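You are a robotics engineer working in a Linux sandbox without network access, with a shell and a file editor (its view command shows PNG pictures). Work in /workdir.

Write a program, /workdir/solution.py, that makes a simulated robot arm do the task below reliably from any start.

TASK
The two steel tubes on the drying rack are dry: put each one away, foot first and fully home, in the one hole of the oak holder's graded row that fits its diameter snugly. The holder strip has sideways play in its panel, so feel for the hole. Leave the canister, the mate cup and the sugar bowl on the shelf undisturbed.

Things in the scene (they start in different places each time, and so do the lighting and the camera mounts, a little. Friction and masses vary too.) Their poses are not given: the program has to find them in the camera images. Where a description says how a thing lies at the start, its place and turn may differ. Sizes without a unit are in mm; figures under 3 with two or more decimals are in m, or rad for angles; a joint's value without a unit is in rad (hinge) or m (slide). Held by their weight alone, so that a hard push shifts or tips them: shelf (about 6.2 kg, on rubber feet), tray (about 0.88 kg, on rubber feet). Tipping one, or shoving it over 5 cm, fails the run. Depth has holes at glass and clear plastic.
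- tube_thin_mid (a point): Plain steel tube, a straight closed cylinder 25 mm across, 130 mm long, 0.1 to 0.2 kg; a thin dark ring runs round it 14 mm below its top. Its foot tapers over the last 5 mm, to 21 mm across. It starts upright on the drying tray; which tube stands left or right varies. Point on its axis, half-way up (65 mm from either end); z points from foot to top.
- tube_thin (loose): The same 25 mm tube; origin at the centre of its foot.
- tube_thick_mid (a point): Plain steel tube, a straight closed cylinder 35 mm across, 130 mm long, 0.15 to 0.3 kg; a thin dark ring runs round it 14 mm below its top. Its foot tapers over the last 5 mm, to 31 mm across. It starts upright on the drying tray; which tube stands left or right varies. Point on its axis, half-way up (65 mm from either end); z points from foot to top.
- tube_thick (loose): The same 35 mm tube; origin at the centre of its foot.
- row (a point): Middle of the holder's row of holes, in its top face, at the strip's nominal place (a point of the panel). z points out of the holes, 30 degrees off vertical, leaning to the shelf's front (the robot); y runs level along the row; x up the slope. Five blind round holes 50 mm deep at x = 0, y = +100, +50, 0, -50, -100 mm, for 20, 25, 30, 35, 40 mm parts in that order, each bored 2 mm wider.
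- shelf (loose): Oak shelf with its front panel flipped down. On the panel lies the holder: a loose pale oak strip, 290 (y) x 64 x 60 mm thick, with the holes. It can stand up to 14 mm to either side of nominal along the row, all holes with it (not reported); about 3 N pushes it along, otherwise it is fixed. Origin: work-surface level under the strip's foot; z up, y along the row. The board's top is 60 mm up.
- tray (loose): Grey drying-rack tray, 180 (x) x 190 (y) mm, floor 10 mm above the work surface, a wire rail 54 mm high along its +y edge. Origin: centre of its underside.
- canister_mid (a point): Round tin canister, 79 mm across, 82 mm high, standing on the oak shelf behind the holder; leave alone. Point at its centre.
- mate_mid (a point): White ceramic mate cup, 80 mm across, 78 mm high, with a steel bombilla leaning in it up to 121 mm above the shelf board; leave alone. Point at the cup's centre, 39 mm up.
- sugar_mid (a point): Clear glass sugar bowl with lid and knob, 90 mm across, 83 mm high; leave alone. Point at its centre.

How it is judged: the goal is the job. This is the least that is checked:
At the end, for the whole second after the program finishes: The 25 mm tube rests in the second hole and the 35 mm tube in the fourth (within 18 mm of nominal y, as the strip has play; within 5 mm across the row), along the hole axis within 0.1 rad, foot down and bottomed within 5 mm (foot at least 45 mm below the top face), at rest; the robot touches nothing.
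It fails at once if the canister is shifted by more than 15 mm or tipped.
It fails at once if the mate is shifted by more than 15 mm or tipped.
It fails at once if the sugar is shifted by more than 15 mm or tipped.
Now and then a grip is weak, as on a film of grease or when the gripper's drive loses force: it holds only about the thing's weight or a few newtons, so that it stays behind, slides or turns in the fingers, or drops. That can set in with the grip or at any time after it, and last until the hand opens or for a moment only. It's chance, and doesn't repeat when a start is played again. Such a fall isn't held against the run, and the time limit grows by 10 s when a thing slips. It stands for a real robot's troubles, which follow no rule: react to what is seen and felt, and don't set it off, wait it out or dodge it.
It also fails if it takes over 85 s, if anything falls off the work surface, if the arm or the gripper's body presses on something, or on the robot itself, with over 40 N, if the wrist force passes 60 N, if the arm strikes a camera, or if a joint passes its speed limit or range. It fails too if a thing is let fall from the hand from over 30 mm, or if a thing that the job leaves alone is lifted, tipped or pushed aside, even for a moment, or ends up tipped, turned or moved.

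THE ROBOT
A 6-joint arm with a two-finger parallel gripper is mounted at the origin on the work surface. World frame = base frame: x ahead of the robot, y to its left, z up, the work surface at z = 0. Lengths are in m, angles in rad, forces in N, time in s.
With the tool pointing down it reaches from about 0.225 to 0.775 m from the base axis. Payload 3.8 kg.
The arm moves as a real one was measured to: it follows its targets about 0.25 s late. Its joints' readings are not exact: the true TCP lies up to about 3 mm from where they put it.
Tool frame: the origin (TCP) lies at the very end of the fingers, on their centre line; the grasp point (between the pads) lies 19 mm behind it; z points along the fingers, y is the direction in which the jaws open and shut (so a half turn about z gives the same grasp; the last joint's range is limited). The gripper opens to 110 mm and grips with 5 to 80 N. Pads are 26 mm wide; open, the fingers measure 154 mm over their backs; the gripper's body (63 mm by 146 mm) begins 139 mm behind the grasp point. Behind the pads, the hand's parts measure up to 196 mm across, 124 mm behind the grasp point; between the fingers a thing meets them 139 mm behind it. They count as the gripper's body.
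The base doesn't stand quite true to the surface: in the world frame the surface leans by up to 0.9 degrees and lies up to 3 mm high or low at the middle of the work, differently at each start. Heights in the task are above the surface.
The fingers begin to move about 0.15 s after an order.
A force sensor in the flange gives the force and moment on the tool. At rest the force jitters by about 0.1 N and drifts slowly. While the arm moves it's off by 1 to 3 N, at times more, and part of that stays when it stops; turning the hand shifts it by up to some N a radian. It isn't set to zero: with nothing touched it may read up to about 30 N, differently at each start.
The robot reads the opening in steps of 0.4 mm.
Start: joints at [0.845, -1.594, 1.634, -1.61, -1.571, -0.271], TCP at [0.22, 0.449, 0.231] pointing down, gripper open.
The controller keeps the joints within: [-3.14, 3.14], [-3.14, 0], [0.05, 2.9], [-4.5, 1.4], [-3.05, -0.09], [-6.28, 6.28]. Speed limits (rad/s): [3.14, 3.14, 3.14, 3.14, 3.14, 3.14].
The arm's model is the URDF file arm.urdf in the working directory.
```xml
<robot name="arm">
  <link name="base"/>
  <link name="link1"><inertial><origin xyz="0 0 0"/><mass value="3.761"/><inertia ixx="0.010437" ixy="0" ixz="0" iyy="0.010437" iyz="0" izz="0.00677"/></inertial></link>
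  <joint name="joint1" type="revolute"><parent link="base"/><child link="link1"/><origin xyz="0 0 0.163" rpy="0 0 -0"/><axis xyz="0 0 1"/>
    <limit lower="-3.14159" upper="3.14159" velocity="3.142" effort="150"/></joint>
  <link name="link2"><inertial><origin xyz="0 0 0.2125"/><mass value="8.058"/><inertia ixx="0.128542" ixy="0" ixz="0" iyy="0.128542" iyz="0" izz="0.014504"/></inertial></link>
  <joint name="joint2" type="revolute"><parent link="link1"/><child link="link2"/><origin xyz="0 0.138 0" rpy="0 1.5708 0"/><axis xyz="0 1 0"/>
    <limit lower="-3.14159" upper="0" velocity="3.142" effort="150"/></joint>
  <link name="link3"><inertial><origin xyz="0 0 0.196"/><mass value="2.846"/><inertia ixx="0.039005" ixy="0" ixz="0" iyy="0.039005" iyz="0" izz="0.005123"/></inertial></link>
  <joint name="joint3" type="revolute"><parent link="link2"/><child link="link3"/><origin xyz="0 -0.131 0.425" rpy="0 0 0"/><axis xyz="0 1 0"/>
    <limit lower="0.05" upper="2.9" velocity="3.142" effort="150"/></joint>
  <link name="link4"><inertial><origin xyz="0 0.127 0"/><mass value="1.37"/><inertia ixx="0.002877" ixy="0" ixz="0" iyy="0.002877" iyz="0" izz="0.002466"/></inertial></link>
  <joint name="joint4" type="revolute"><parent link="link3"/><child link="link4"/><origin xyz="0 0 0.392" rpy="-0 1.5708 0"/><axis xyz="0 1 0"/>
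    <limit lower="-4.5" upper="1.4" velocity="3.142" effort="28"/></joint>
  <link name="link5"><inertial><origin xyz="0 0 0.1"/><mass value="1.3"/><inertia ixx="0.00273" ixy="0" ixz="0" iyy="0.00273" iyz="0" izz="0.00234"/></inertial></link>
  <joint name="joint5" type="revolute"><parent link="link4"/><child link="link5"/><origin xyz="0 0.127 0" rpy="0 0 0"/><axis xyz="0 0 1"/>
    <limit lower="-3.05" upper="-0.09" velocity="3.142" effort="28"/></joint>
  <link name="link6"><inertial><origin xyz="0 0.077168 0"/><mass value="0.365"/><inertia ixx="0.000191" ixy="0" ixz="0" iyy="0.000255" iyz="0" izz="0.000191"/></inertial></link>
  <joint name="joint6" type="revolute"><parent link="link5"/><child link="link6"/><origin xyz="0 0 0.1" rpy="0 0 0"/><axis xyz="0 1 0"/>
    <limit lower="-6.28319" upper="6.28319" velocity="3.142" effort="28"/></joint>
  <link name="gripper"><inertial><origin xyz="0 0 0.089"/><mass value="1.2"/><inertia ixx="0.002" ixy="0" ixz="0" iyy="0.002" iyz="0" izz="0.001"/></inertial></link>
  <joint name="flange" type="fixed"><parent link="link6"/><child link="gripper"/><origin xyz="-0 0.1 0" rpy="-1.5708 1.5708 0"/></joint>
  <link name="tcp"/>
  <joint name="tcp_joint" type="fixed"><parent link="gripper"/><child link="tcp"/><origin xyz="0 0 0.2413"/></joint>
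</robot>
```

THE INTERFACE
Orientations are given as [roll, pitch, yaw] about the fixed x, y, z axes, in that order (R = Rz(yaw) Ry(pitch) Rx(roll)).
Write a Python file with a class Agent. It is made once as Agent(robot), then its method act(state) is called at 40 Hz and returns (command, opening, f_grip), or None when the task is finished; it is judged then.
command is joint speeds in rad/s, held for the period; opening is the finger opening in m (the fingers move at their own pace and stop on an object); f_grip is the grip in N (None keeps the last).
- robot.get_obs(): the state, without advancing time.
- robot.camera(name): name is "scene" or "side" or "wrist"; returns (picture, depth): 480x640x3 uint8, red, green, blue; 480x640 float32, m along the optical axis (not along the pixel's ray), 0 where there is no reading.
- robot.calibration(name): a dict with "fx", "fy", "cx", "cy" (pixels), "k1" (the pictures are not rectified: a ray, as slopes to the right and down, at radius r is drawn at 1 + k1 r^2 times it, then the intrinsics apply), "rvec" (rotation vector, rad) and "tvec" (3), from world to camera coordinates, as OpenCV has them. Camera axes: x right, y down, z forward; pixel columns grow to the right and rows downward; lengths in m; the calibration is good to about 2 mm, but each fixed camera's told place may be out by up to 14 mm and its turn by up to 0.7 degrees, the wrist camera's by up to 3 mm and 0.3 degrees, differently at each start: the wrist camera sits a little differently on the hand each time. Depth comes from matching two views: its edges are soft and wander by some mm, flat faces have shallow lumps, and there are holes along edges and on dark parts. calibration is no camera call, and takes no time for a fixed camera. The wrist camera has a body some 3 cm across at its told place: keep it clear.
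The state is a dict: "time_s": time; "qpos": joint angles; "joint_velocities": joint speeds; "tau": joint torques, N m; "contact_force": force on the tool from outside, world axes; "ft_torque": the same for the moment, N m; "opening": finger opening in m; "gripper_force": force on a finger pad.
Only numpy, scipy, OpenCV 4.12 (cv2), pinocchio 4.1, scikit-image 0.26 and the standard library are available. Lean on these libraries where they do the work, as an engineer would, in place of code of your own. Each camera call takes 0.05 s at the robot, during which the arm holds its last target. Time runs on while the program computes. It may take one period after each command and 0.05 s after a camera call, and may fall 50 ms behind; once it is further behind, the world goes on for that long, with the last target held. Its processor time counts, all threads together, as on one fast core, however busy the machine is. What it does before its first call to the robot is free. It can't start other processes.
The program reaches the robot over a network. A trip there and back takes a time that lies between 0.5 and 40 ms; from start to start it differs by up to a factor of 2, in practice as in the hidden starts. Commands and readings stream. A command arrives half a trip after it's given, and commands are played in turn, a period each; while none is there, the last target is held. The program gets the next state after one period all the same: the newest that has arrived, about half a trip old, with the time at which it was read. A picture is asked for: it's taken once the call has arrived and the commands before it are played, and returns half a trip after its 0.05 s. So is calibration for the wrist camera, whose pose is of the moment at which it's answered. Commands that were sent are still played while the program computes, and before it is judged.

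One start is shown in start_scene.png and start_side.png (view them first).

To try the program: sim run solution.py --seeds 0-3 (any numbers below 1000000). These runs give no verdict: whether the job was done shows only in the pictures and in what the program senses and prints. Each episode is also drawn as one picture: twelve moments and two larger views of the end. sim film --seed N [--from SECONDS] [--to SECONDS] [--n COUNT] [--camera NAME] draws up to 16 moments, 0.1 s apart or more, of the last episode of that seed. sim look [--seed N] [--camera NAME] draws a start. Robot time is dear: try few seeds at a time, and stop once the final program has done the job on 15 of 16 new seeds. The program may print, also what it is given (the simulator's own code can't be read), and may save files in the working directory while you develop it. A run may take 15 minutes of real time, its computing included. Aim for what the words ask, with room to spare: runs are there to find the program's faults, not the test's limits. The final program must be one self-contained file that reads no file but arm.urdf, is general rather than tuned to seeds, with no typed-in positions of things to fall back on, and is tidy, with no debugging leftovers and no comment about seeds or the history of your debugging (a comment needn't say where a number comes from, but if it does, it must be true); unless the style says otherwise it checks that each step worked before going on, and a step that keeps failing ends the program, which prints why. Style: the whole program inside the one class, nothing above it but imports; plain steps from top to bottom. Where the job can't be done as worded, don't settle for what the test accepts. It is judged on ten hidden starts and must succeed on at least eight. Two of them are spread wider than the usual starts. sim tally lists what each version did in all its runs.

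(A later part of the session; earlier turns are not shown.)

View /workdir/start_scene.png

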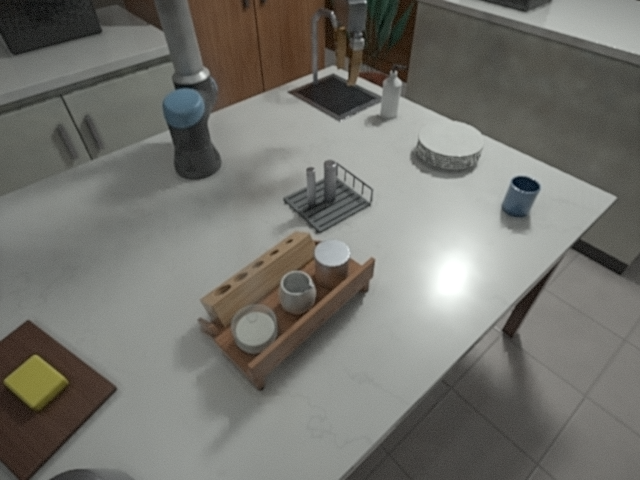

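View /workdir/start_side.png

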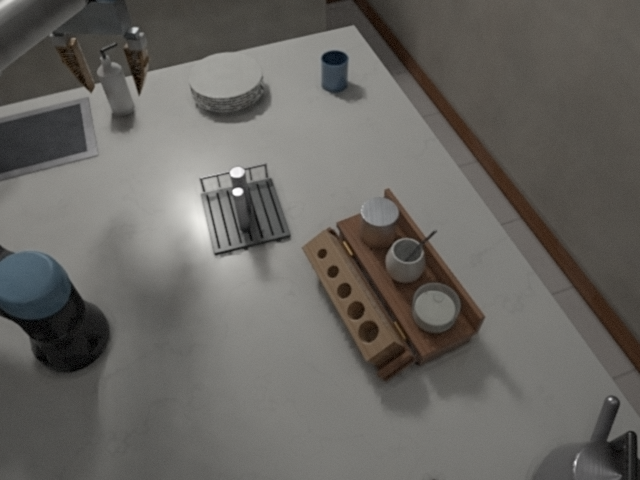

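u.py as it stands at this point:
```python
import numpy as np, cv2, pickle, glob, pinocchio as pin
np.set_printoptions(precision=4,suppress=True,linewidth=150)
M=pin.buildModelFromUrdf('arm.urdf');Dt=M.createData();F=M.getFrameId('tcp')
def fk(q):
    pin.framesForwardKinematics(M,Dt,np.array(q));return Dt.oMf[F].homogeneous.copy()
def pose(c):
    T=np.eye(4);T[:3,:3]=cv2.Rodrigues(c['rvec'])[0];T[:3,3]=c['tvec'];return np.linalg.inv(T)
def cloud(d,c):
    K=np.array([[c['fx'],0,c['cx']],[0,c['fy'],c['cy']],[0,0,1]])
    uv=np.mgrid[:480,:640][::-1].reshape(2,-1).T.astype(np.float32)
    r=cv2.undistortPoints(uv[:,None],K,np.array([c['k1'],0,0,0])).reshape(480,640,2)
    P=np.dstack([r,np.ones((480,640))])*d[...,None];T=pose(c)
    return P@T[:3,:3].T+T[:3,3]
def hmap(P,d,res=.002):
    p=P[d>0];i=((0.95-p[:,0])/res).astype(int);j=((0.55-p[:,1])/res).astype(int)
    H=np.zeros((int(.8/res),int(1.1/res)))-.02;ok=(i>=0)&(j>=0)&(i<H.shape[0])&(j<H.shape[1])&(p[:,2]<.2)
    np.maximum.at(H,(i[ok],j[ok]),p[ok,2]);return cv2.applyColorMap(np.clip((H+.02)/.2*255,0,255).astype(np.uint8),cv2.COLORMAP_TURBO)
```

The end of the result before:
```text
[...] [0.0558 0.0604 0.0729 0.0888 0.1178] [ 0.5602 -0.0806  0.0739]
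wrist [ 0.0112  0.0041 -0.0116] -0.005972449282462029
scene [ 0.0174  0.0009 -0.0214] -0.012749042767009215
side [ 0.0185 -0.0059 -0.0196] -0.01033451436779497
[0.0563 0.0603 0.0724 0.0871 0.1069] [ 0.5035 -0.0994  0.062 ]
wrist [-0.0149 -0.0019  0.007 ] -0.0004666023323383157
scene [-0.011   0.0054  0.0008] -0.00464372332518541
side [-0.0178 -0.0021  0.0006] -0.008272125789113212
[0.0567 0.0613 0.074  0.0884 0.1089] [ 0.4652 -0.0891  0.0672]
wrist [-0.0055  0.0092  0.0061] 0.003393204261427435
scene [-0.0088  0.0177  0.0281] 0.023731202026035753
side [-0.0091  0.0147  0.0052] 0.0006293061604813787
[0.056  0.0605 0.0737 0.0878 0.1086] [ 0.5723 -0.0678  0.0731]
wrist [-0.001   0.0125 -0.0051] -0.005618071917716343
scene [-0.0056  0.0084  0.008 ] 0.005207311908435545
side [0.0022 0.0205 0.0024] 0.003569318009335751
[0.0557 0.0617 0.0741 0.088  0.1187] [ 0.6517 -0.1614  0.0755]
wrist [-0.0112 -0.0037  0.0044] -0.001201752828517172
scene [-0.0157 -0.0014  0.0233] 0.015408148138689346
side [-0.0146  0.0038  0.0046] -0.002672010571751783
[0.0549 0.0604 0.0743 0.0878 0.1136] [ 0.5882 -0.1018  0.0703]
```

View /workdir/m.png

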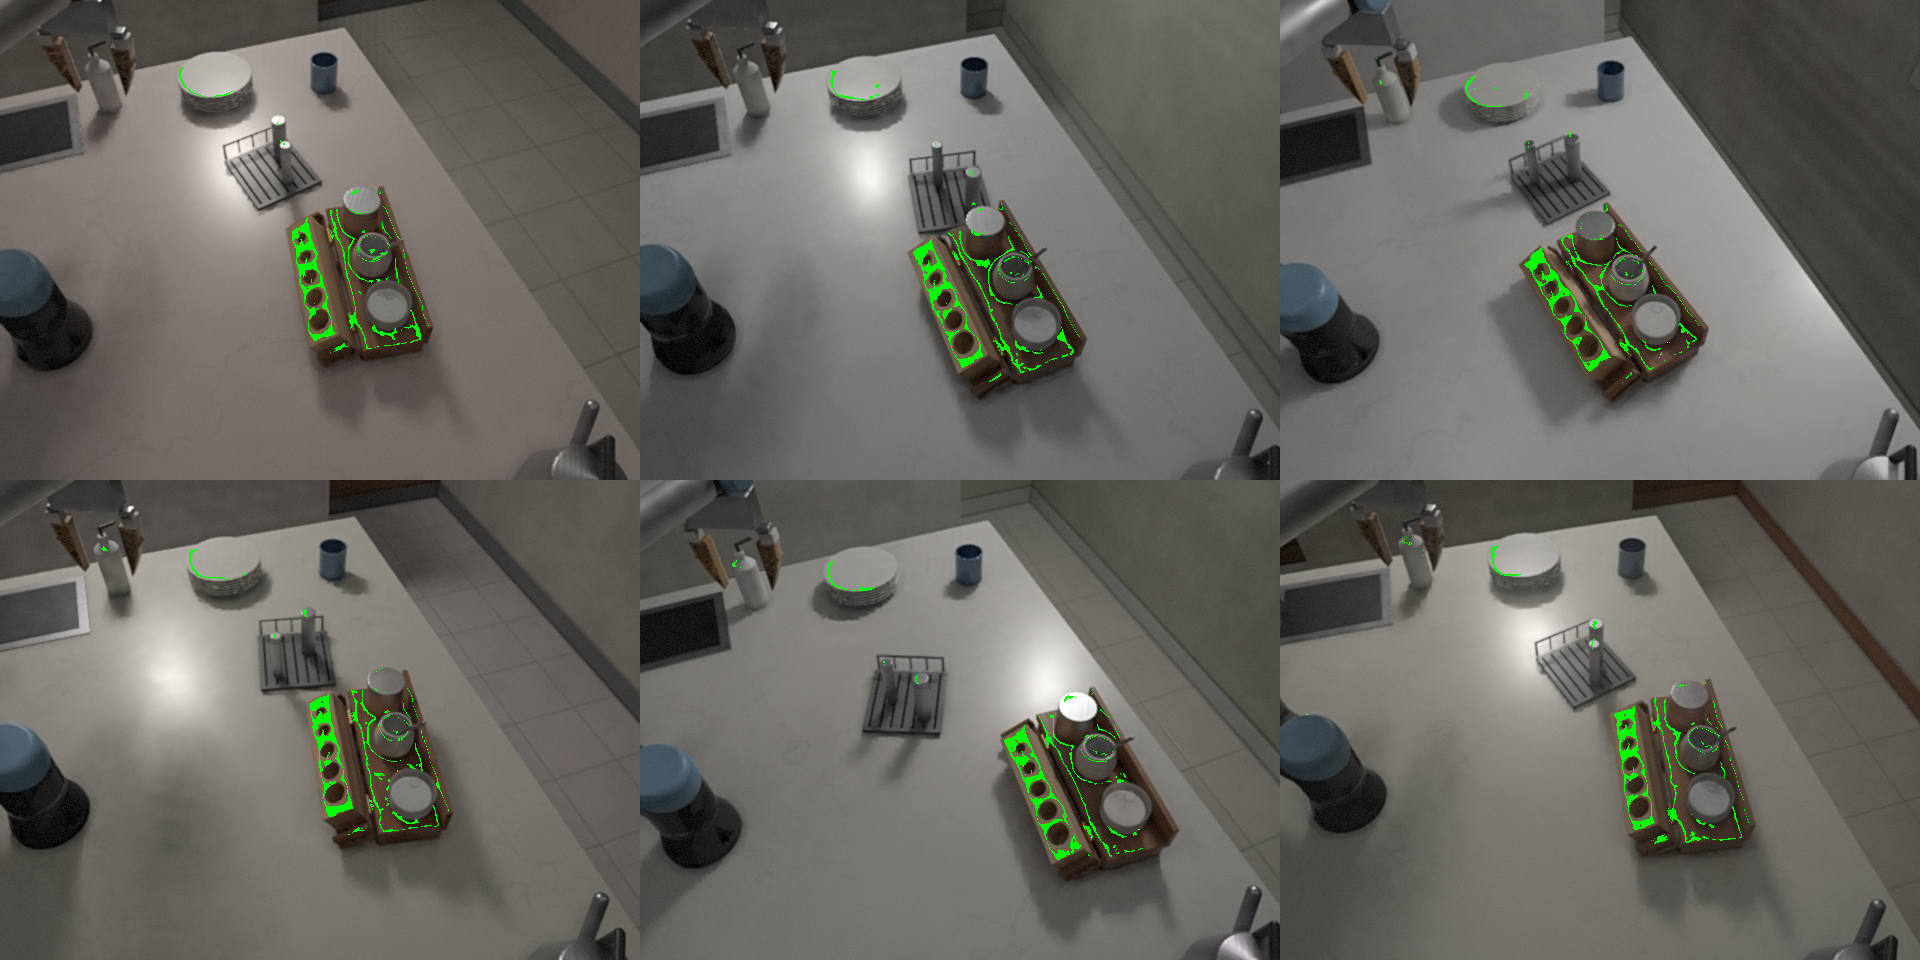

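```bash
cd /workdir; cat > probe2.py <<'E'
import numpy as np, pickle, time, cv2, pinocchio as pin
from scipy import ndimage
from scipy.spatial.transform import Rotation
np.set_printoptions(precision=4,suppress=True,linewidth=150)
class Agent:
    def __init__(s, robot):
        s.r=robot; s.M=pin.buildModelFromUrdf('arm.urdf');s.D=s.M.createData();s.F=s.M.getFrameId('tcp')
        s.g=s.run(); s.op=.11; s.f=30; s.out={}; s.log=[]; s.q=None
    def act(s, st):
        s.st=st
        if s.q is None: s.q=st['qpos'].copy()
        q=next(s.g,None)
        if q is None:
            s.out['log']=s.log; k=int(time.time()*1000);print(k)
            pickle.dump(s.out,open(f'd/look_{k}.pkl','wb'));return None
        v=(q-s.q)*40; s.q=q.copy(); s.log.append((st,s.q)); return v,s.op,s.f
    def fk(s,q):
        pin.framesForwardKinematics(s.M,s.D,q);return s.D.oMf[s.F].copy()
    def ik(s,T,q):
        q=q.copy()
        for _ in range(60):
            e=pin.log6(s.fk(q).actInv(T)).vector
            if abs(e).max()<1e-6:break
            d=np.linalg.solve(pin.computeFrameJacobian(s.M,s.D,q,s.F),e); q+=d*min(1,.3/abs(d).max())
        return q
    def wait(s,t):
        for _ in range(int(t*40)): yield s.q
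    def mj(s,T):
        q0=s.q.copy();q1=s.ik(T,q0);print(q1);n=int(40*max(1,abs(q1-q0)[:5].max()*2,abs(q1-q0)[5]*.75))
        for u in np.arange(1,n+1)/n: yield q0+(q1-q0)*u**3*(10-15*u+6*u*u)
    def ml(s,T,t):
        T0=s.fk(s.q);n=int(40*t)
        for u in np.arange(1,n+1)/n: yield s.ik(pin.SE3.Interpolate(T0,T,u**3*(10-15*u+6*u*u)),s.q)
    def snap(s,n,key):
        im,d=s.r.camera(n);c=s.r.calibration(n);s.out[key]=(im,d,c,s.st)
        K=np.array([[c['fx'],0,c['cx']],[0,c['fy'],c['cy']],[0,0,1]])
        uv=np.mgrid[:480,:640][::-1].reshape(2,-1).T.astype(np.float32)
        r=cv2.undistortPoints(uv[:,None],K,np.array([c['k1'],0,0,0])).reshape(480,640,2)
        P=np.dstack([r,np.ones((480,640))])*d[...,None]
        return (P-c['tvec'])@cv2.Rodrigues(c['rvec'])[0],d
    def T(s,p,z,x):
        z=np.array(z,float);x=np.array(x,float);return pin.SE3(np.c_[x,np.cross(z,x),z],np.array(p,float))
    def run(s):
        s.snap('scene','scene')
        P,d=s.snap('side','side');r=np.hypot(P[...,0],P[...,1])
        p=P[(d>0)&(abs(P[...,2])<.04)&(r<.85)&(P[...,0]>.1)][::7]
        A=np.c_[p[:,:2],np.ones(len(p))];ok=np.ones(len(p),bool)
        for t in (.015,.008,.004,.004):
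            w=np.linalg.lstsq(A[ok],p[ok,2],rcond=None)[0];ok=abs(A@w-p[:,2])<t
        h=P[...,2]-P[...,:2]@w[:2]-w[2];P[...,2]=h
        v=(d>0).astype(float);S=cv2.GaussianBlur(P*v[...,None],(0,0),1.5)/(cv2.GaussianBlur(v,(0,0),1.5)[...,None]+1e-9)
        N=np.cross(np.gradient(S,axis=0),np.gradient(S,axis=1));N/=np.linalg.norm(N,axis=2,keepdims=True)+1e-12
        m=(d>0)&(h>.065)&(h<.105)&(abs(np.arccos(N[...,2])-.52)<.22)&(N[...,0]<0)&(r<.85)
        p,n=P[m],N[m];best=(0,)
        for a in np.radians(np.arange(-60,61,2)):
            R=Rotation.from_euler('yz',[-np.pi/6,a]).as_matrix();l=p[n@R[:,2]>.96]@R
            if len(l)<50:continue
            H,e=np.histogram(l[:,2],np.arange(-1,1,.002));k=ndimage.uniform_filter1d(H*1.,3).argmax()
            l=l[abs(l[:,2]-e[k]-.001)<.003]
            if len(l)>best[0]:best=(len(l),a,R,R@np.percentile(l,[2,98],axis=0).mean(0),np.ptp(np.percentile(l,[2,98],axis=0),axis=0))
        _,a,R,c,ex=best;print(best[0],a,c,ex)
        p=P[(d>0)&(h>.1)&(h<.15)&(r<.8)&(P[...,0]>.3)&(P[...,1]<.45)]
        p=p[(p-c)@R[:,1]>.18];t=np.percentile(p,[5,95],axis=0).mean(0);print(t)
        yield from s.mj(s.T(c+R[:,2]*.1,-R[:,2],-R[:,1]));yield from s.wait(.7);s.snap('wrist','A')
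        yield from s.mj(s.T(c+R[:,2]*.1,-R[:,2],-R[:,0]));yield from s.wait(.7);s.snap('wrist','B')
        yield from s.mj(s.T(c+R[:,2]*.1,-R[:,2],R[:,1]));yield from s.wait(.7);s.snap('wrist','C')
        yield from s.mj(s.T(c+R[:,2]*.16,-R[:,2],-R[:,0]))
        yield from s.mj(s.T([*t[:2],.2],[0,0,-1],[-1,0,0]));yield from s.wait(.7);P,d=s.snap('wrist','T')
        L,n=ndimage.label((d>0)&(abs(P[...,2]-.14)<.012)&(np.linalg.norm(P[...,:2]-t[:2],axis=2)<.08))
        cs=sorted([((L==i).sum(),np.median(P[L==i],0)) for i in range(1,n+1) if (L==i).sum()>200],key=lambda x:-x[0]);print(cs)
        t=cs[0][1];x=cs[1][1]-t;x[2]=0;x/=np.linalg.norm(x);x*=-np.sign(x[0])
        yield from s.mj(s.T(t+[0,0,.03],[0,0,-1],x));s.op=.07;yield from s.wait(.7);s.snap('wrist','U')
        yield from s.ml(s.T(t-[0,0,.055],[0,0,-1],x),1);yield from s.wait(.5);s.op=0;yield from s.wait(1.2)
        yield from s.ml(s.T(t+[0,0,.12],[0,0,-1],x),1.3);yield from s.wait(.7);s.snap('wrist','H')
        yield from s.mj(s.T(c+R[:,2]*.17-R[:,1]*.05,-R[:,2],-R[:,1]))
        yield from s.ml(s.T(c+R[:,2]*.1-R[:,1]*.05,-R[:,2],-R[:,1]),1);yield from s.wait(.7);s.snap('wrist','I')
E
sim run probe2.py --seeds 1-3; python3 -c "
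from u import *
for i,f in enumerate(sorted(glob.glob('d/look*'))):
    D=pickle.load(open(f,'rb'))
    I=[D[k][0][...,::-1] for k in 'ABCTHI'];J=[cv2.applyColorMap(np.clip((D[k][1]-.1)*700,0,255).astype(np.uint8),cv2.COLORMAP_TURBO) for k in 'ATI']
    cv2.imwrite(f'm{i}.png',np.vstack([np.hstack(I[:3]),np.hstack(I[3:]),np.hstack(J)]))
"
```

View /workdir/m0.png

```text
seed 1: ran (26.47 s, 0.19 s of it while the program computed)
  peaks (forces smoothed over 0.04 s; joint_speed as a share of its limit): {'wrist_N': 2.62, 'joint_speed': 0.73}
  printed:
    643 0.17453292519943295 [ 0.442  -0.1191  0.0833] [0.0479 0.2645 0.0054]
    [0.5474 0.2851 0.1193]
    [-1.1214 -2.1909  2.3418 -1.8771 -1.0687 -2.8268]
    [-1.1214 -2.1909  2.3418 -1.8771 -1.0687 -1.256 ]
    [-1.1214 -2.1909  2.3418 -1.8771 -1.0687  0.3148]
    [-1.2504 -2.2753  2.2186 -1.5978 -1.0533 -1.4027]
    [ 0.2613 -1.3048  1.3859 -1.6519 -1.5708  0.2613]
    [(np.int64(1394), array([0.5928, 0.2821, 0.1377])), (np.int64(685), array([0.4968, 0.2991, 0.1388]))]
    [ 0.2387 -1.2003  1.3287 -1.6992 -1.5708  0.4136]
    [-1.2971 -2.1519  2.1465 -1.6225 -1.05   -3.0272]
    1799216122088
seed 2: ran (23.62 s, 0.15 s of it while the program computed)
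  peaks (forces smoothed over 0.04 s; joint_speed as a share of its limit): {'wrist_N': 3.99, 'joint_speed': 0.72}
  printed:
    680 -0.17453292519943295 [ 0.5336 -0.0827  0.0821] [0.0492 0.2622 0.0052]
    [0.6176 0.2467 0.1229]
    [-0.5724 -1.9711  2.3284 -2.4172 -1.3758 -1.9199]
    [-0.5724 -1.9711  2.3284 -2.4172 -1.3758 -0.3491]
    [-0.5724 -1.9711  2.3284 -2.4172 -1.3758  1.2217]
    [-0.6172 -2.115   2.26   -2.1966 -1.3549 -0.3896]
    [ 0.1771 -1.1855  1.2251 -1.6105 -1.5708  0.1771]
    [(np.int64(698), array([0.5903, 0.3107, 0.1394])), (np.int64(698), array([0.5775, 0.2314, 0.1383]))]
    [ 0.2823 -1.1747  1.2882 -1.6843 -1.5708 -1.1294]
    [-0.7964 -2.134   2.2361 -2.1117 -1.2752 -2.1263]
    1799216118311
seed 3: ran (25.12 s, 0.16 s of it while the program computed)
  peaks (forces smoothed over 0.04 s; joint_speed as a share of its limit): {'wrist_N': 2.61, 'joint_speed': 0.78}
  printed:
    753 0.03490658503988659 [ 0.4817 -0.1224  0.0826] [0.0507 0.2676 0.0055]
    [0.6139 0.1857 0.1212]
    [-0.9392 -2.1046  2.3492 -2.1291 -1.1444 -2.4765]
    [-0.9392 -2.1046  2.3492 -2.1291 -1.1444 -0.9057]
    [-0.9392 -2.1046  2.3492 -2.129  -1.1444  0.6651]
    [-1.0443 -2.2255  2.2501 -1.8614 -1.1143 -1.0171]
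    [ 0.0832 -1.2451  1.3072 -1.633  -1.5708  0.0832]
    [(np.int64(1360), array([0.6299, 0.1318, 0.1372])), (np.int64(663), array([0.5824, 0.2403, 0.1372]))]
    [-0.0034 -1.2317  1.3731 -1.7123 -1.5708  1.1546]
    [-1.1499 -2.1449  2.1849 -1.8248 -1.0892 -2.7029]
    1799216123778
seed 1 drawn, picture: /workdir/pics/film_9_1.png
seed 2 drawn, picture: /workdir/pics/film_9_2.png
seed 3 drawn, picture: /workdir/pics/film_9_3.png
3 run
```

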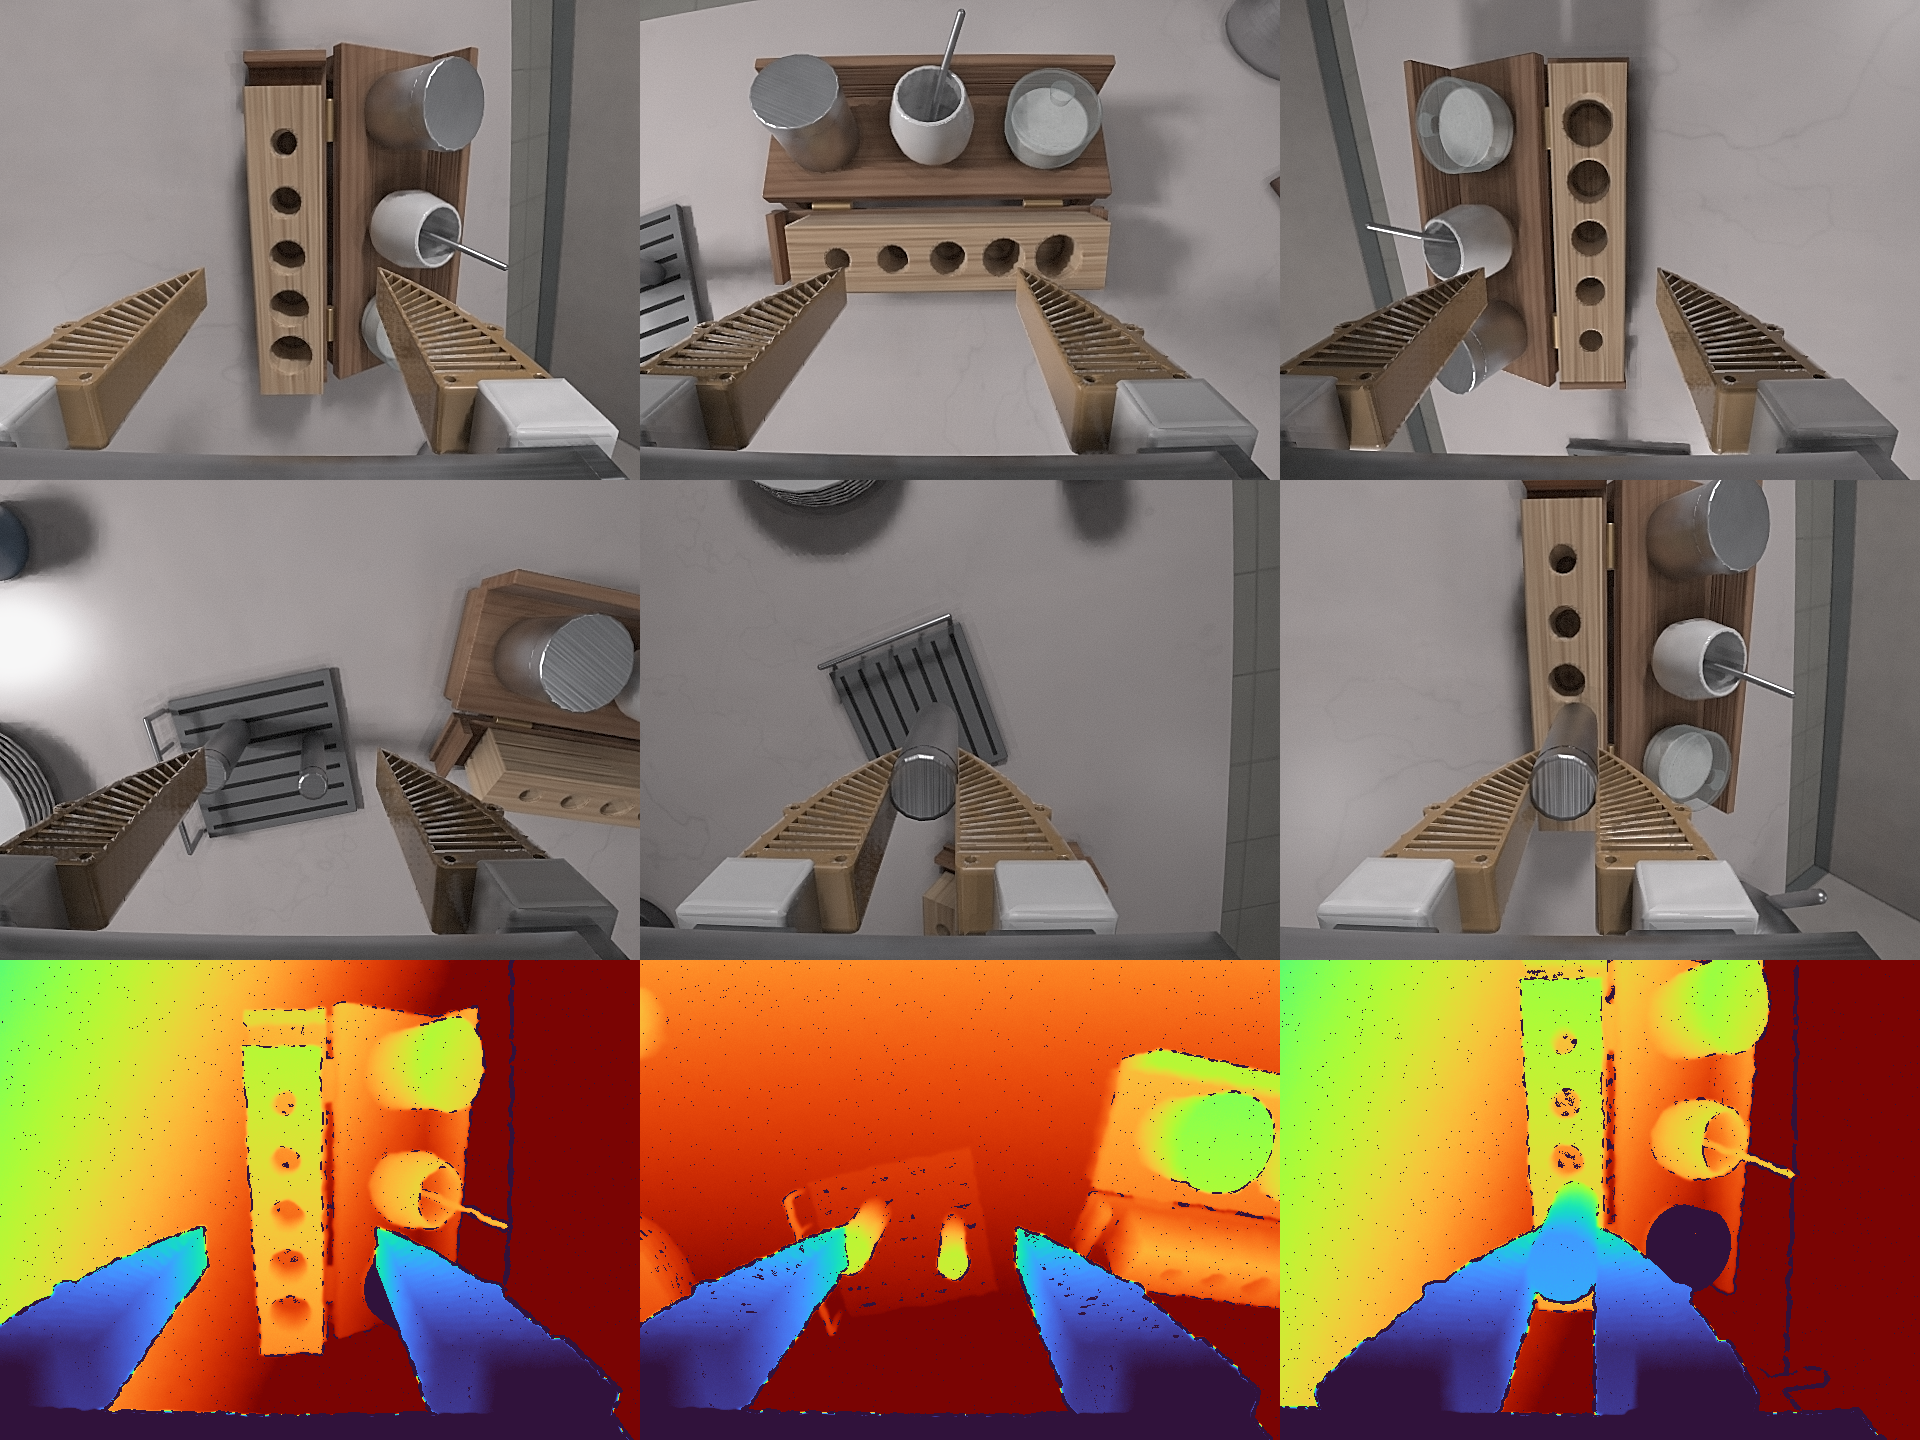

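View /workdir/pics/film_9_1.png

```bash
cd /workdir; python3 -c "
from u import *
f=sorted(glob.glob('d/look*'))[0]
D=pickle.load(open(f,'rb'))
for st,q in D['log'][::10]:
    T=fk(st['qpos']);print('%.2f'%st['time_s'],T[:3,3],np.round((fk(q)-T)[:3,3]*1e3,1),np.round(st['contact_force'],1),np.round(st['ft_torque'],2),round(st['opening'],4),round(st['gripper_force'],1))
rows=[]
for f in sorted(glob.glob('d/look*')):
    D=pickle.load(open(f,'rb'))
    rows.append(np.hstack([cv2.resize(D[k][0][70:400,210:360,::-1],None,fx=1.6,fy=1.6,interpolation=cv2.INTER_CUBIC) for k in 'ACUHI']))
cv2.imwrite('m.png',np.vstack(rows))
"
```

View /workdir/m.png

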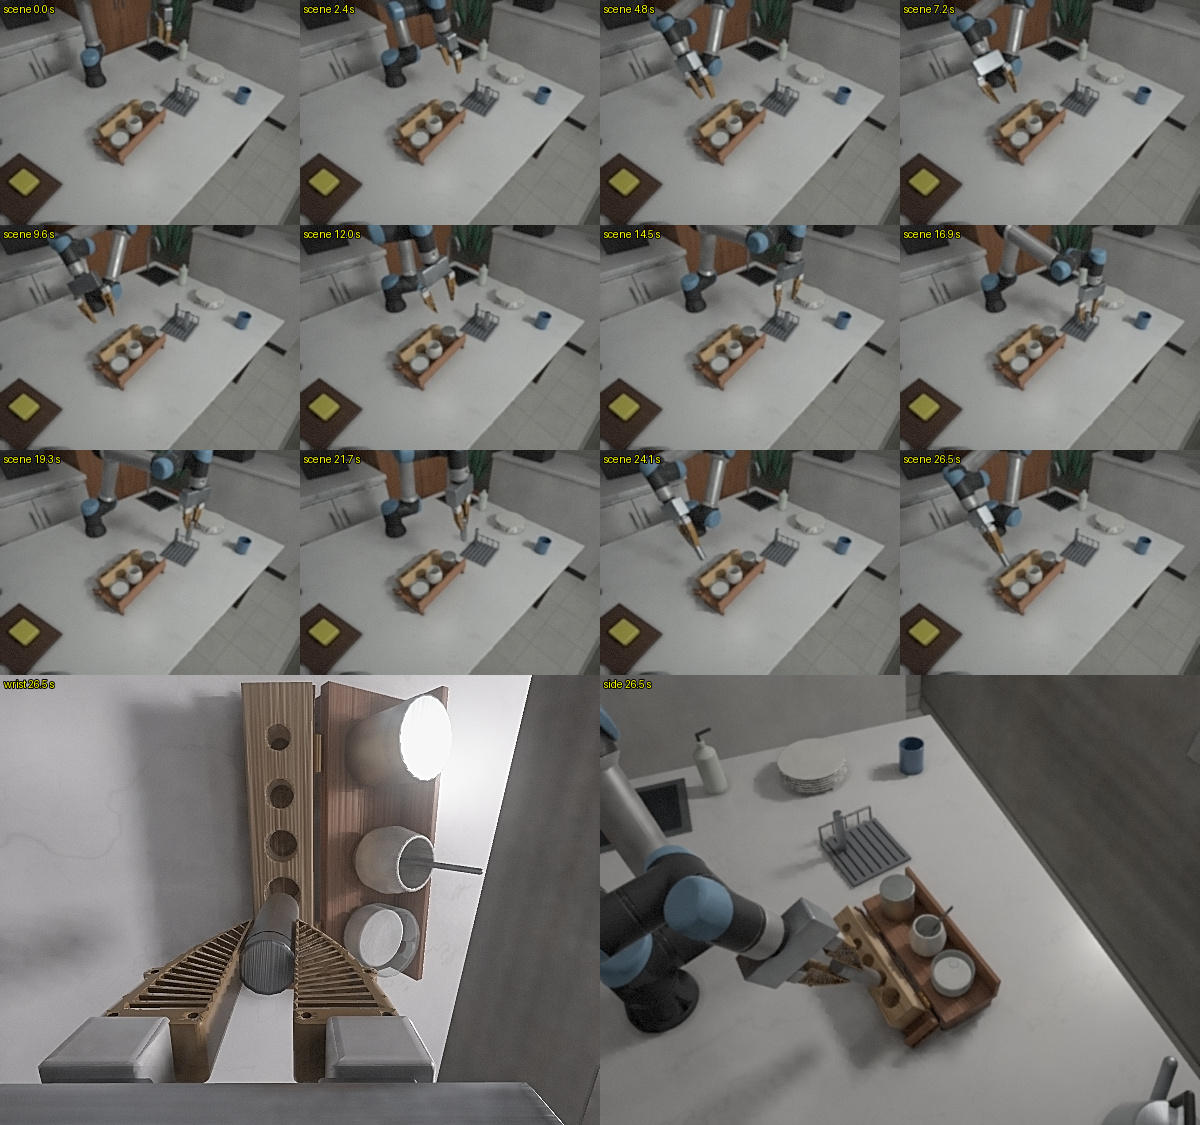

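```text
0.00 [0.2196 0.4492 0.2311] [ 0. -0. -0.] [ -0.7  -6.5 -25.4] [-0.16 -0.33  0.09] 0.1104 0.0
0.45 [0.2199 0.4491 0.2311] [ 4.4 -2.  -0.6] [ -0.6  -6.2 -25.5] [-0.14 -0.31  0.08] 0.11 0.0
0.70 [0.2259 0.4463 0.2303] [ 21.3 -10.7  -2.9] [ -0.6  -5.6 -25.1] [-0.12 -0.25  0.09] 0.11 0.0
0.95 [0.2488 0.4348 0.2272] [ 44.3 -27.2  -6.1] [ -1.6  -5.7 -24.8] [-0.11 -0.22  0.09] 0.11 0.0
1.20 [0.2932 0.4077 0.221 ] [ 61.9 -51.1  -9. ] [ -2.7  -5.9 -25.6] [-0.2  -0.21  0.11] 0.11 0.0
1.45 [0.3535 0.3583 0.2123] [ 64.6 -77.9 -10.7] [ -0.8  -5.2 -27. ] [-0.3  -0.15  0.11] 0.11 0.0
1.70 [0.4154 0.2844 0.2021] [ 50.5 -97.9 -10.8] [ -0.   -6.6 -26.2] [-0.39 -0.03  0.09] 0.11 0.0
1.95 [0.4635 0.1931 0.192 ] [  27.  -101.7   -9.6] [ -2.7  -6.  -25.1] [-0.44  0.2   0.1 ] 0.11 0.0
2.20 [0.4893 0.0994 0.1832] [  5.9 -87.6  -7.5] [ -0.9  -4.9 -26.2] [-0.39  0.47  0.07] 0.11 0.0
2.45 [0.4953 0.0199 0.1763] [ -4.9 -61.7  -5. ] [ -1.4  -6.5 -25.1] [-0.25  0.68  0.07] 0.11 0.0
2.70 [ 0.4913 -0.0349  0.1718] [ -5.7 -33.1  -2.6] [ -1.6  -6.8 -24.8] [-0.1   0.83  0.06] 0.11 0.0
2.95 [ 0.4866 -0.0633  0.1695] [ -2.2 -10.7  -0.8] [ -1.3  -6.7 -24.5] [0.01 0.89 0.09] 0.11 0.0
3.20 [ 0.4847 -0.0722  0.1688] [-0.4 -1.8 -0.1] [ -1.1  -6.  -24.4] [0.08 0.87 0.11] 0.11 0.0
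3.45 [ 0.4844 -0.0738  0.1687] [-0.1 -0.2 -0. ] [ -1.1  -5.9 -24.7] [0.09 0.87 0.11] 0.11 0.0
3.70 [ 0.4843 -0.074   0.1687] [-0. -0. -0.] [ -0.9  -5.8 -24.3] [0.1  0.88 0.11] 0.11 0.0
4.00 [ 0.4843 -0.074   0.1687] [ 0. -0.  0.] [ -0.4  -5.5 -24.3] [0.11 0.88 0.1 ] 0.11 0.0
4.25 [ 0.4843 -0.074   0.1687] [ 0. -0. -0.] [ -0.6  -5.7 -24.8] [0.04 0.91 0.12] 0.11 0.0
4.50 [ 0.4843 -0.074   0.1687] [ 0.  0. -0.] [ -2.8  -4.8 -23.1] [-0.06  0.98  0.12] 0.11 0.0
4.75 [ 0.4843 -0.074   0.1687] [0. 0. 0.] [ -1.4  -6.9 -25. ] [-0.15  1.13  0.07] 0.11 0.0
5.00 [ 0.4843 -0.074   0.1687] [0. 0. 0.] [ -2.8  -6.9 -27. ] [-0.12  1.24  0.05] 0.11 0.0
5.25 [ 0.4843 -0.074   0.1687] [0. 0. 0.] [ -2.4  -6.7 -25.3] [-0.1   1.27  0.05] 0.11 0.0
5.50 [ 0.4843 -0.074   0.1687] [ 0. -0.  0.] [ -2.9  -7.  -25.5] [-0.11  1.28  0.04] 0.11 0.0
5.81 [ 0.4843 -0.074   0.1687] [ 0. -0.  0.] [ -2.7  -6.8 -25.1] [-0.11  1.27  0.05] 0.11 0.0
6.06 [ 0.4843 -0.074   0.1687] [ 0. -0. -0.] [ -2.9  -7.3 -24.7] [-0.13  1.28  0.07] 0.11 0.0
6.31 [ 0.4843 -0.074   0.1687] [ 0. -0. -0.] [ -3.   -5.9 -26.2] [-0.06  1.36  0.05] 0.11 0.0
6.56 [ 0.4843 -0.074   0.1687] [ 0. -0.  0.] [ -1.7  -6.7 -26.9] [ 0.11  1.47 -0.01] 0.11 0.0
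6.81 [ 0.4843 -0.074   0.1687] [0. 0. 0.] [ -1.6  -5.1 -25.1] [ 0.29  1.48 -0.05] 0.11 0.0
7.06 [ 0.4843 -0.074   0.1687] [0. 0. 0.] [ -3.2  -5.1 -26.2] [ 0.37  1.47 -0.04] 0.11 0.0
7.31 [ 0.4843 -0.074   0.1687] [ 0. -0.  0.] [ -3.6  -4.9 -25.8] [ 0.39  1.44 -0.05] 0.11 0.0
7.56 [ 0.4843 -0.074   0.1687] [ 0. -0. -0.] [ -3.8  -5.1 -26. ] [ 0.38  1.46 -0.05] 0.11 0.0
7.87 [ 0.4842 -0.074   0.1688] [-1.5  0.   3.3] [ -4.2  -5.  -26.3] [ 0.39  1.48 -0.06] 0.11 0.0
8.12 [ 0.4821 -0.0739  0.1732] [-7.   0.6 13.9] [ -2.7  -5.5 -25.7] [ 0.35  1.48 -0.03] 0.11 0.0
8.37 [ 0.4751 -0.0733  0.187 ] [-11.3   2.1  19.7] [ -3.7  -6.6 -26.5] [ 0.19  1.47 -0.03] 0.11 0.0
8.62 [ 0.4649 -0.0715  0.205 ] [-8.9  2.3 13.8] [ -3.5  -7.8 -27.9] [-0.01  1.4   0.01] 0.11 0.0
8.87 [ 0.4575 -0.0696  0.2168] [-2.7  0.8  3.8] [ -2.7  -7.3 -25.1] [-0.11  1.31  0.06] 0.11 0.0
9.12 [ 0.4556 -0.0686  0.2202] [4.3 4.1 3.2] [ -2.5  -7.5 -25.4] [-0.12  1.31  0.05] 0.11 0.0
9.37 [ 0.4612 -0.0634  0.224 ] [19.3 17.2  8.9] [ -3.4  -7.3 -26. ] [-0.18  1.32  0.03] 0.11 0.0
9.62 [ 0.4812 -0.0454  0.2332] [37.  38.8 10.1] [ -3.8  -8.7 -26.6] [-0.31  1.23  0.01] 0.11 0.0
9.87 [ 0.5174 -0.0076  0.2433] [45.8 64.9  0.9] [ -3.5  -8.2 -26. ] [-0.46  0.96  0.02] 0.11 0.0
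10.12 [0.5609 0.053  0.2447] [ 37.   82.5 -13. ] [ -2.2  -9.7 -26.1] [-0.53  0.61  0.02] 0.11 0.0
10.37 [0.5955 0.1279 0.2334] [ 18.2  75.5 -19.5] [ -2.   -8.8 -24.7] [-0.42  0.27  0.02] 0.11 0.0
10.62 [0.6123 0.1946 0.2164] [  5.   45.3 -14.1] [ -0.9  -6.7 -26.1] [-0.26  0.1   0.05] 0.11 0.0
10.87 [0.6168 0.2331 0.2044] [ 0.8 13.6 -4.4] [ -2.1  -7.5 -25.5] [-0.21  0.02  0.03] 0.11 0.0
11.12 [0.6175 0.2446 0.2007] [ 0.1  2.1 -0.7] [ -2.6  -7.4 -25.1] [-0.28  0.03  0.01] 0.11 0.0
11.37 [0.6176 0.2464 0.2001] [ 0.   0.3 -0.1] [ -1.9  -8.1 -25. ] [-0.32  0.02  0.05] 0.11 0.0
11.68 [0.6176 0.2467 0.2   ] [-0.   0.1 -0. ] [ -2.5  -8.2 -24.9] [-0.31  0.03  0.01] 0.11 0.0
11.93 [0.6174 0.2475 0.1996] [-3.6  9.8 -4.6] [ -1.8  -8.4 -24.6] [-0.35 -0.01  0.01] 0.11 0.0
12.18 [0.6132 0.2589 0.1943] [-10.8  26.1 -12.4] [ -0.7  -7.6 -26.1] [-0.38 -0.1   0.03] 0.11 0.0
12.43 [0.6031 0.2835 0.1825] [-11.   23.6 -11.4] [ -0.9  -5.7 -24.7] [-0.23 -0.26  0.08] 0.11 0.0
12.68 [0.5938 0.3036 0.1729] [-3.5  7.1 -3.5] [ -0.9  -6.5 -24.9] [-0.03 -0.32  0.12] 0.11 0.0
12.93 [0.5908 0.3096 0.1699] [-0.5  1.1 -0.5] [ -0.7  -6.5 -25.2] [-0.03 -0.36  0.12] 0.0786 0.0
13.18 [0.5904 0.3106 0.1695] [-0.1  0.2 -0.1] [ -0.3  -6.8 -25.2] [-0.04 -0.38  0.1 ] 0.0699 0.0
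13.47 [0.5903 0.3107 0.1694] [-0.   0.  -0.7] [ -0.1  -6.7 -25.5] [-0.04 -0.38  0.11] 0.0699 0.0
13.72 [0.5904 0.3107 0.1671] [ -0.1  -0.  -17.7] [ -0.7  -6.6 -25.2] [-0.05 -0.37  0.11] 0.0699 0.0
13.97 [0.5906 0.3108 0.1479] [ -0.3  -0.1 -36.5] [ -0.5  -5.9 -24.1] [-0.06 -0.39  0.09] 0.0699 0.0
14.22 [0.5906 0.3108 0.1142] [ -0.3  -0.1 -27.6] [ -1.2  -6.4 -25.5] [-0.06 -0.39  0.08] 0.0699 0.0
14.47 [0.5903 0.3107 0.0911] [-0.   0.  -6.7] [ -0.6  -6.5 -25.5] [-0.05 -0.37  0.08] 0.0699 0.0
14.72 [0.5903 0.3107 0.0854] [ 0.  0. -1.] [ -0.3  -6.3 -24.8] [-0.04 -0.37  0.09] 0.0699 0.0
14.97 [0.5903 0.3107 0.0845] [ 0.   0.  -0.1] [ -0.5  -6.6 -25.1] [-0.05 -0.37  0.1 ] 0.0699 0.0
15.22 [0.5902 0.3107 0.0843] [0.1 0.  0.1] [ -0.2  -6.6 -28.2] [-0.16 -0.41  0.1 ] 0.0326 30.0
15.47 [0.5902 0.3107 0.0842] [0.1 0.  0.2] [ -0.8  -6.2 -26.3] [-0.09 -0.33  0.09] 0.0326 30.0
15.72 [0.5902 0.3107 0.0842] [0.1 0.  0.2] [ -0.8  -6.4 -26.4] [-0.09 -0.31  0.09] 0.0326 30.0
15.97 [0.5902 0.3107 0.0842] [0.1 0.  0.2] [ -0.7  -6.2 -26.7] [-0.09 -0.33  0.09] 0.0326 30.0
16.23 [0.5902 0.3107 0.0842] [0.1 0.  2.4] [ -0.8  -6.2 -26.3] [-0.06 -0.37  0.09] 0.0326 30.0
16.48 [0.59   0.3106 0.0885] [ 0.3  0.1 26.2] [ -0.1  -6.6 -29.8] [-0.06 -0.38  0.1 ] 0.0326 30.0
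16.73 [0.5903 0.3107 0.1163] [-0.   0.  55.6] [ -1.7  -7.2 -30. ] [-0.09 -0.4   0.08] 0.0326 30.0
16.98 [0.5911 0.311  0.169 ] [-0.9 -0.2 60. ] [ -0.1  -6.5 -28.9] [-0.07 -0.41  0.1 ] 0.0326 30.0
17.23 [0.5913 0.311  0.2224] [-1.  -0.3 34.7] [ -0.5  -5.3 -28.2] [-0.07 -0.38  0.09] 0.0326 30.0
17.48 [0.5907 0.3108 0.2513] [-0.4 -0.1  8.1] [ -0.4  -7.  -28.9] [-0.07 -0.4   0.09] 0.0326 30.0
17.73 [0.5903 0.3107 0.2579] [0.  0.  1.5] [ -0.7  -6.3 -28.6] [-0.07 -0.39  0.1 ] 0.0326 30.0
17.98 [0.5902 0.3107 0.2589] [0.1 0.  0.5] [ -0.6  -6.4 -28.3] [-0.08 -0.39  0.09] 0.0326 30.0
18.28 [0.5902 0.3107 0.259 ] [ 0.3 -1.4  0.6] [ -0.6  -6.  -28.5] [-0.08 -0.41  0.09] 0.0326 30.0
18.53 [0.5906 0.3077 0.2596] [  2.8 -19.4   4. ] [ -0.5  -4.8 -29.5] [ 0.04 -0.38  0.09] 0.0326 30.0
18.78 [0.5936 0.2855 0.2636] [  3.1 -53.6   8.9] [  0.7  -3.6 -28. ] [ 0.08 -0.34  0.08] 0.0326 30.0
19.03 [0.5966 0.231  0.2721] [ -7.9 -84.8   9.1] [ -0.8  -4.3 -29.3] [-0.06 -0.29  0.09] 0.0326 30.0
19.28 [0.5891 0.1482 0.2807] [-28.2 -95.4   1.5] [  0.5  -6.4 -27.6] [-0.33 -0.09  0.08] 0.0326 30.0
19.53 [0.5628 0.0573 0.2822] [-43.3 -82.2 -10.4] [  0.7  -6.8 -27.7] [-0.5   0.31  0.09] 0.0326 30.0
19.78 [ 0.5228 -0.0195  0.2727] [-43.  -57.2 -18.7] [ -1.1  -7.7 -26.9] [-0.46  0.79  0.05] 0.0326 30.0
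20.03 [ 0.4838 -0.0719  0.2559] [-30.3 -33.2 -17.9] [ -1.8  -6.7 -26.2] [-0.25  1.18  0.06] 0.0326 30.0
20.28 [ 0.4569 -0.1013  0.2401] [-14.4 -14.6  -9.8] [ -1.1  -6.4 -28.5] [-0.02  1.37  0.07] 0.0326 30.0
20.53 [ 0.4445 -0.1137  0.2315] [-3.3 -3.5 -2.3] [ -0.8  -5.9 -28.3] [0.11 1.38 0.1 ] 0.0326 30.0
20.78 [ 0.442  -0.1167  0.2285] [ 4.8 -1.5 -9.1] [ -1.   -5.7 -27.4] [0.16 1.37 0.12] 0.0326 30.0
21.03 [ 0.4477 -0.1184  0.2177] [ 13.9  -2.4 -24.4] [ -1.3  -5.  -26.2] [0.17 1.34 0.12] 0.0326 30.0
21.28 [ 0.4609 -0.121   0.1945] [ 12.8  -2.  -22.3] [ -1.4  -5.  -27.4] [0.16 1.34 0.13] 0.0326 30.0
21.53 [ 0.4716 -0.1227  0.1753] [ 4.1 -0.6 -6.6] [ -0.9  -6.1 -27.6] [0.16 1.35 0.13] 0.0326 30.0
21.78 [ 0.4748 -0.1231  0.1693] [ 0.8 -0.2 -0.6] [ -1.3  -6.3 -27.1] [0.18 1.36 0.12] 0.0326 30.0
22.03 [ 0.4753 -0.1231  0.1684] [ 0.3 -0.1  0.3] [ -1.   -6.3 -27.2] [0.16 1.35 0.15] 0.0326 30.0
```

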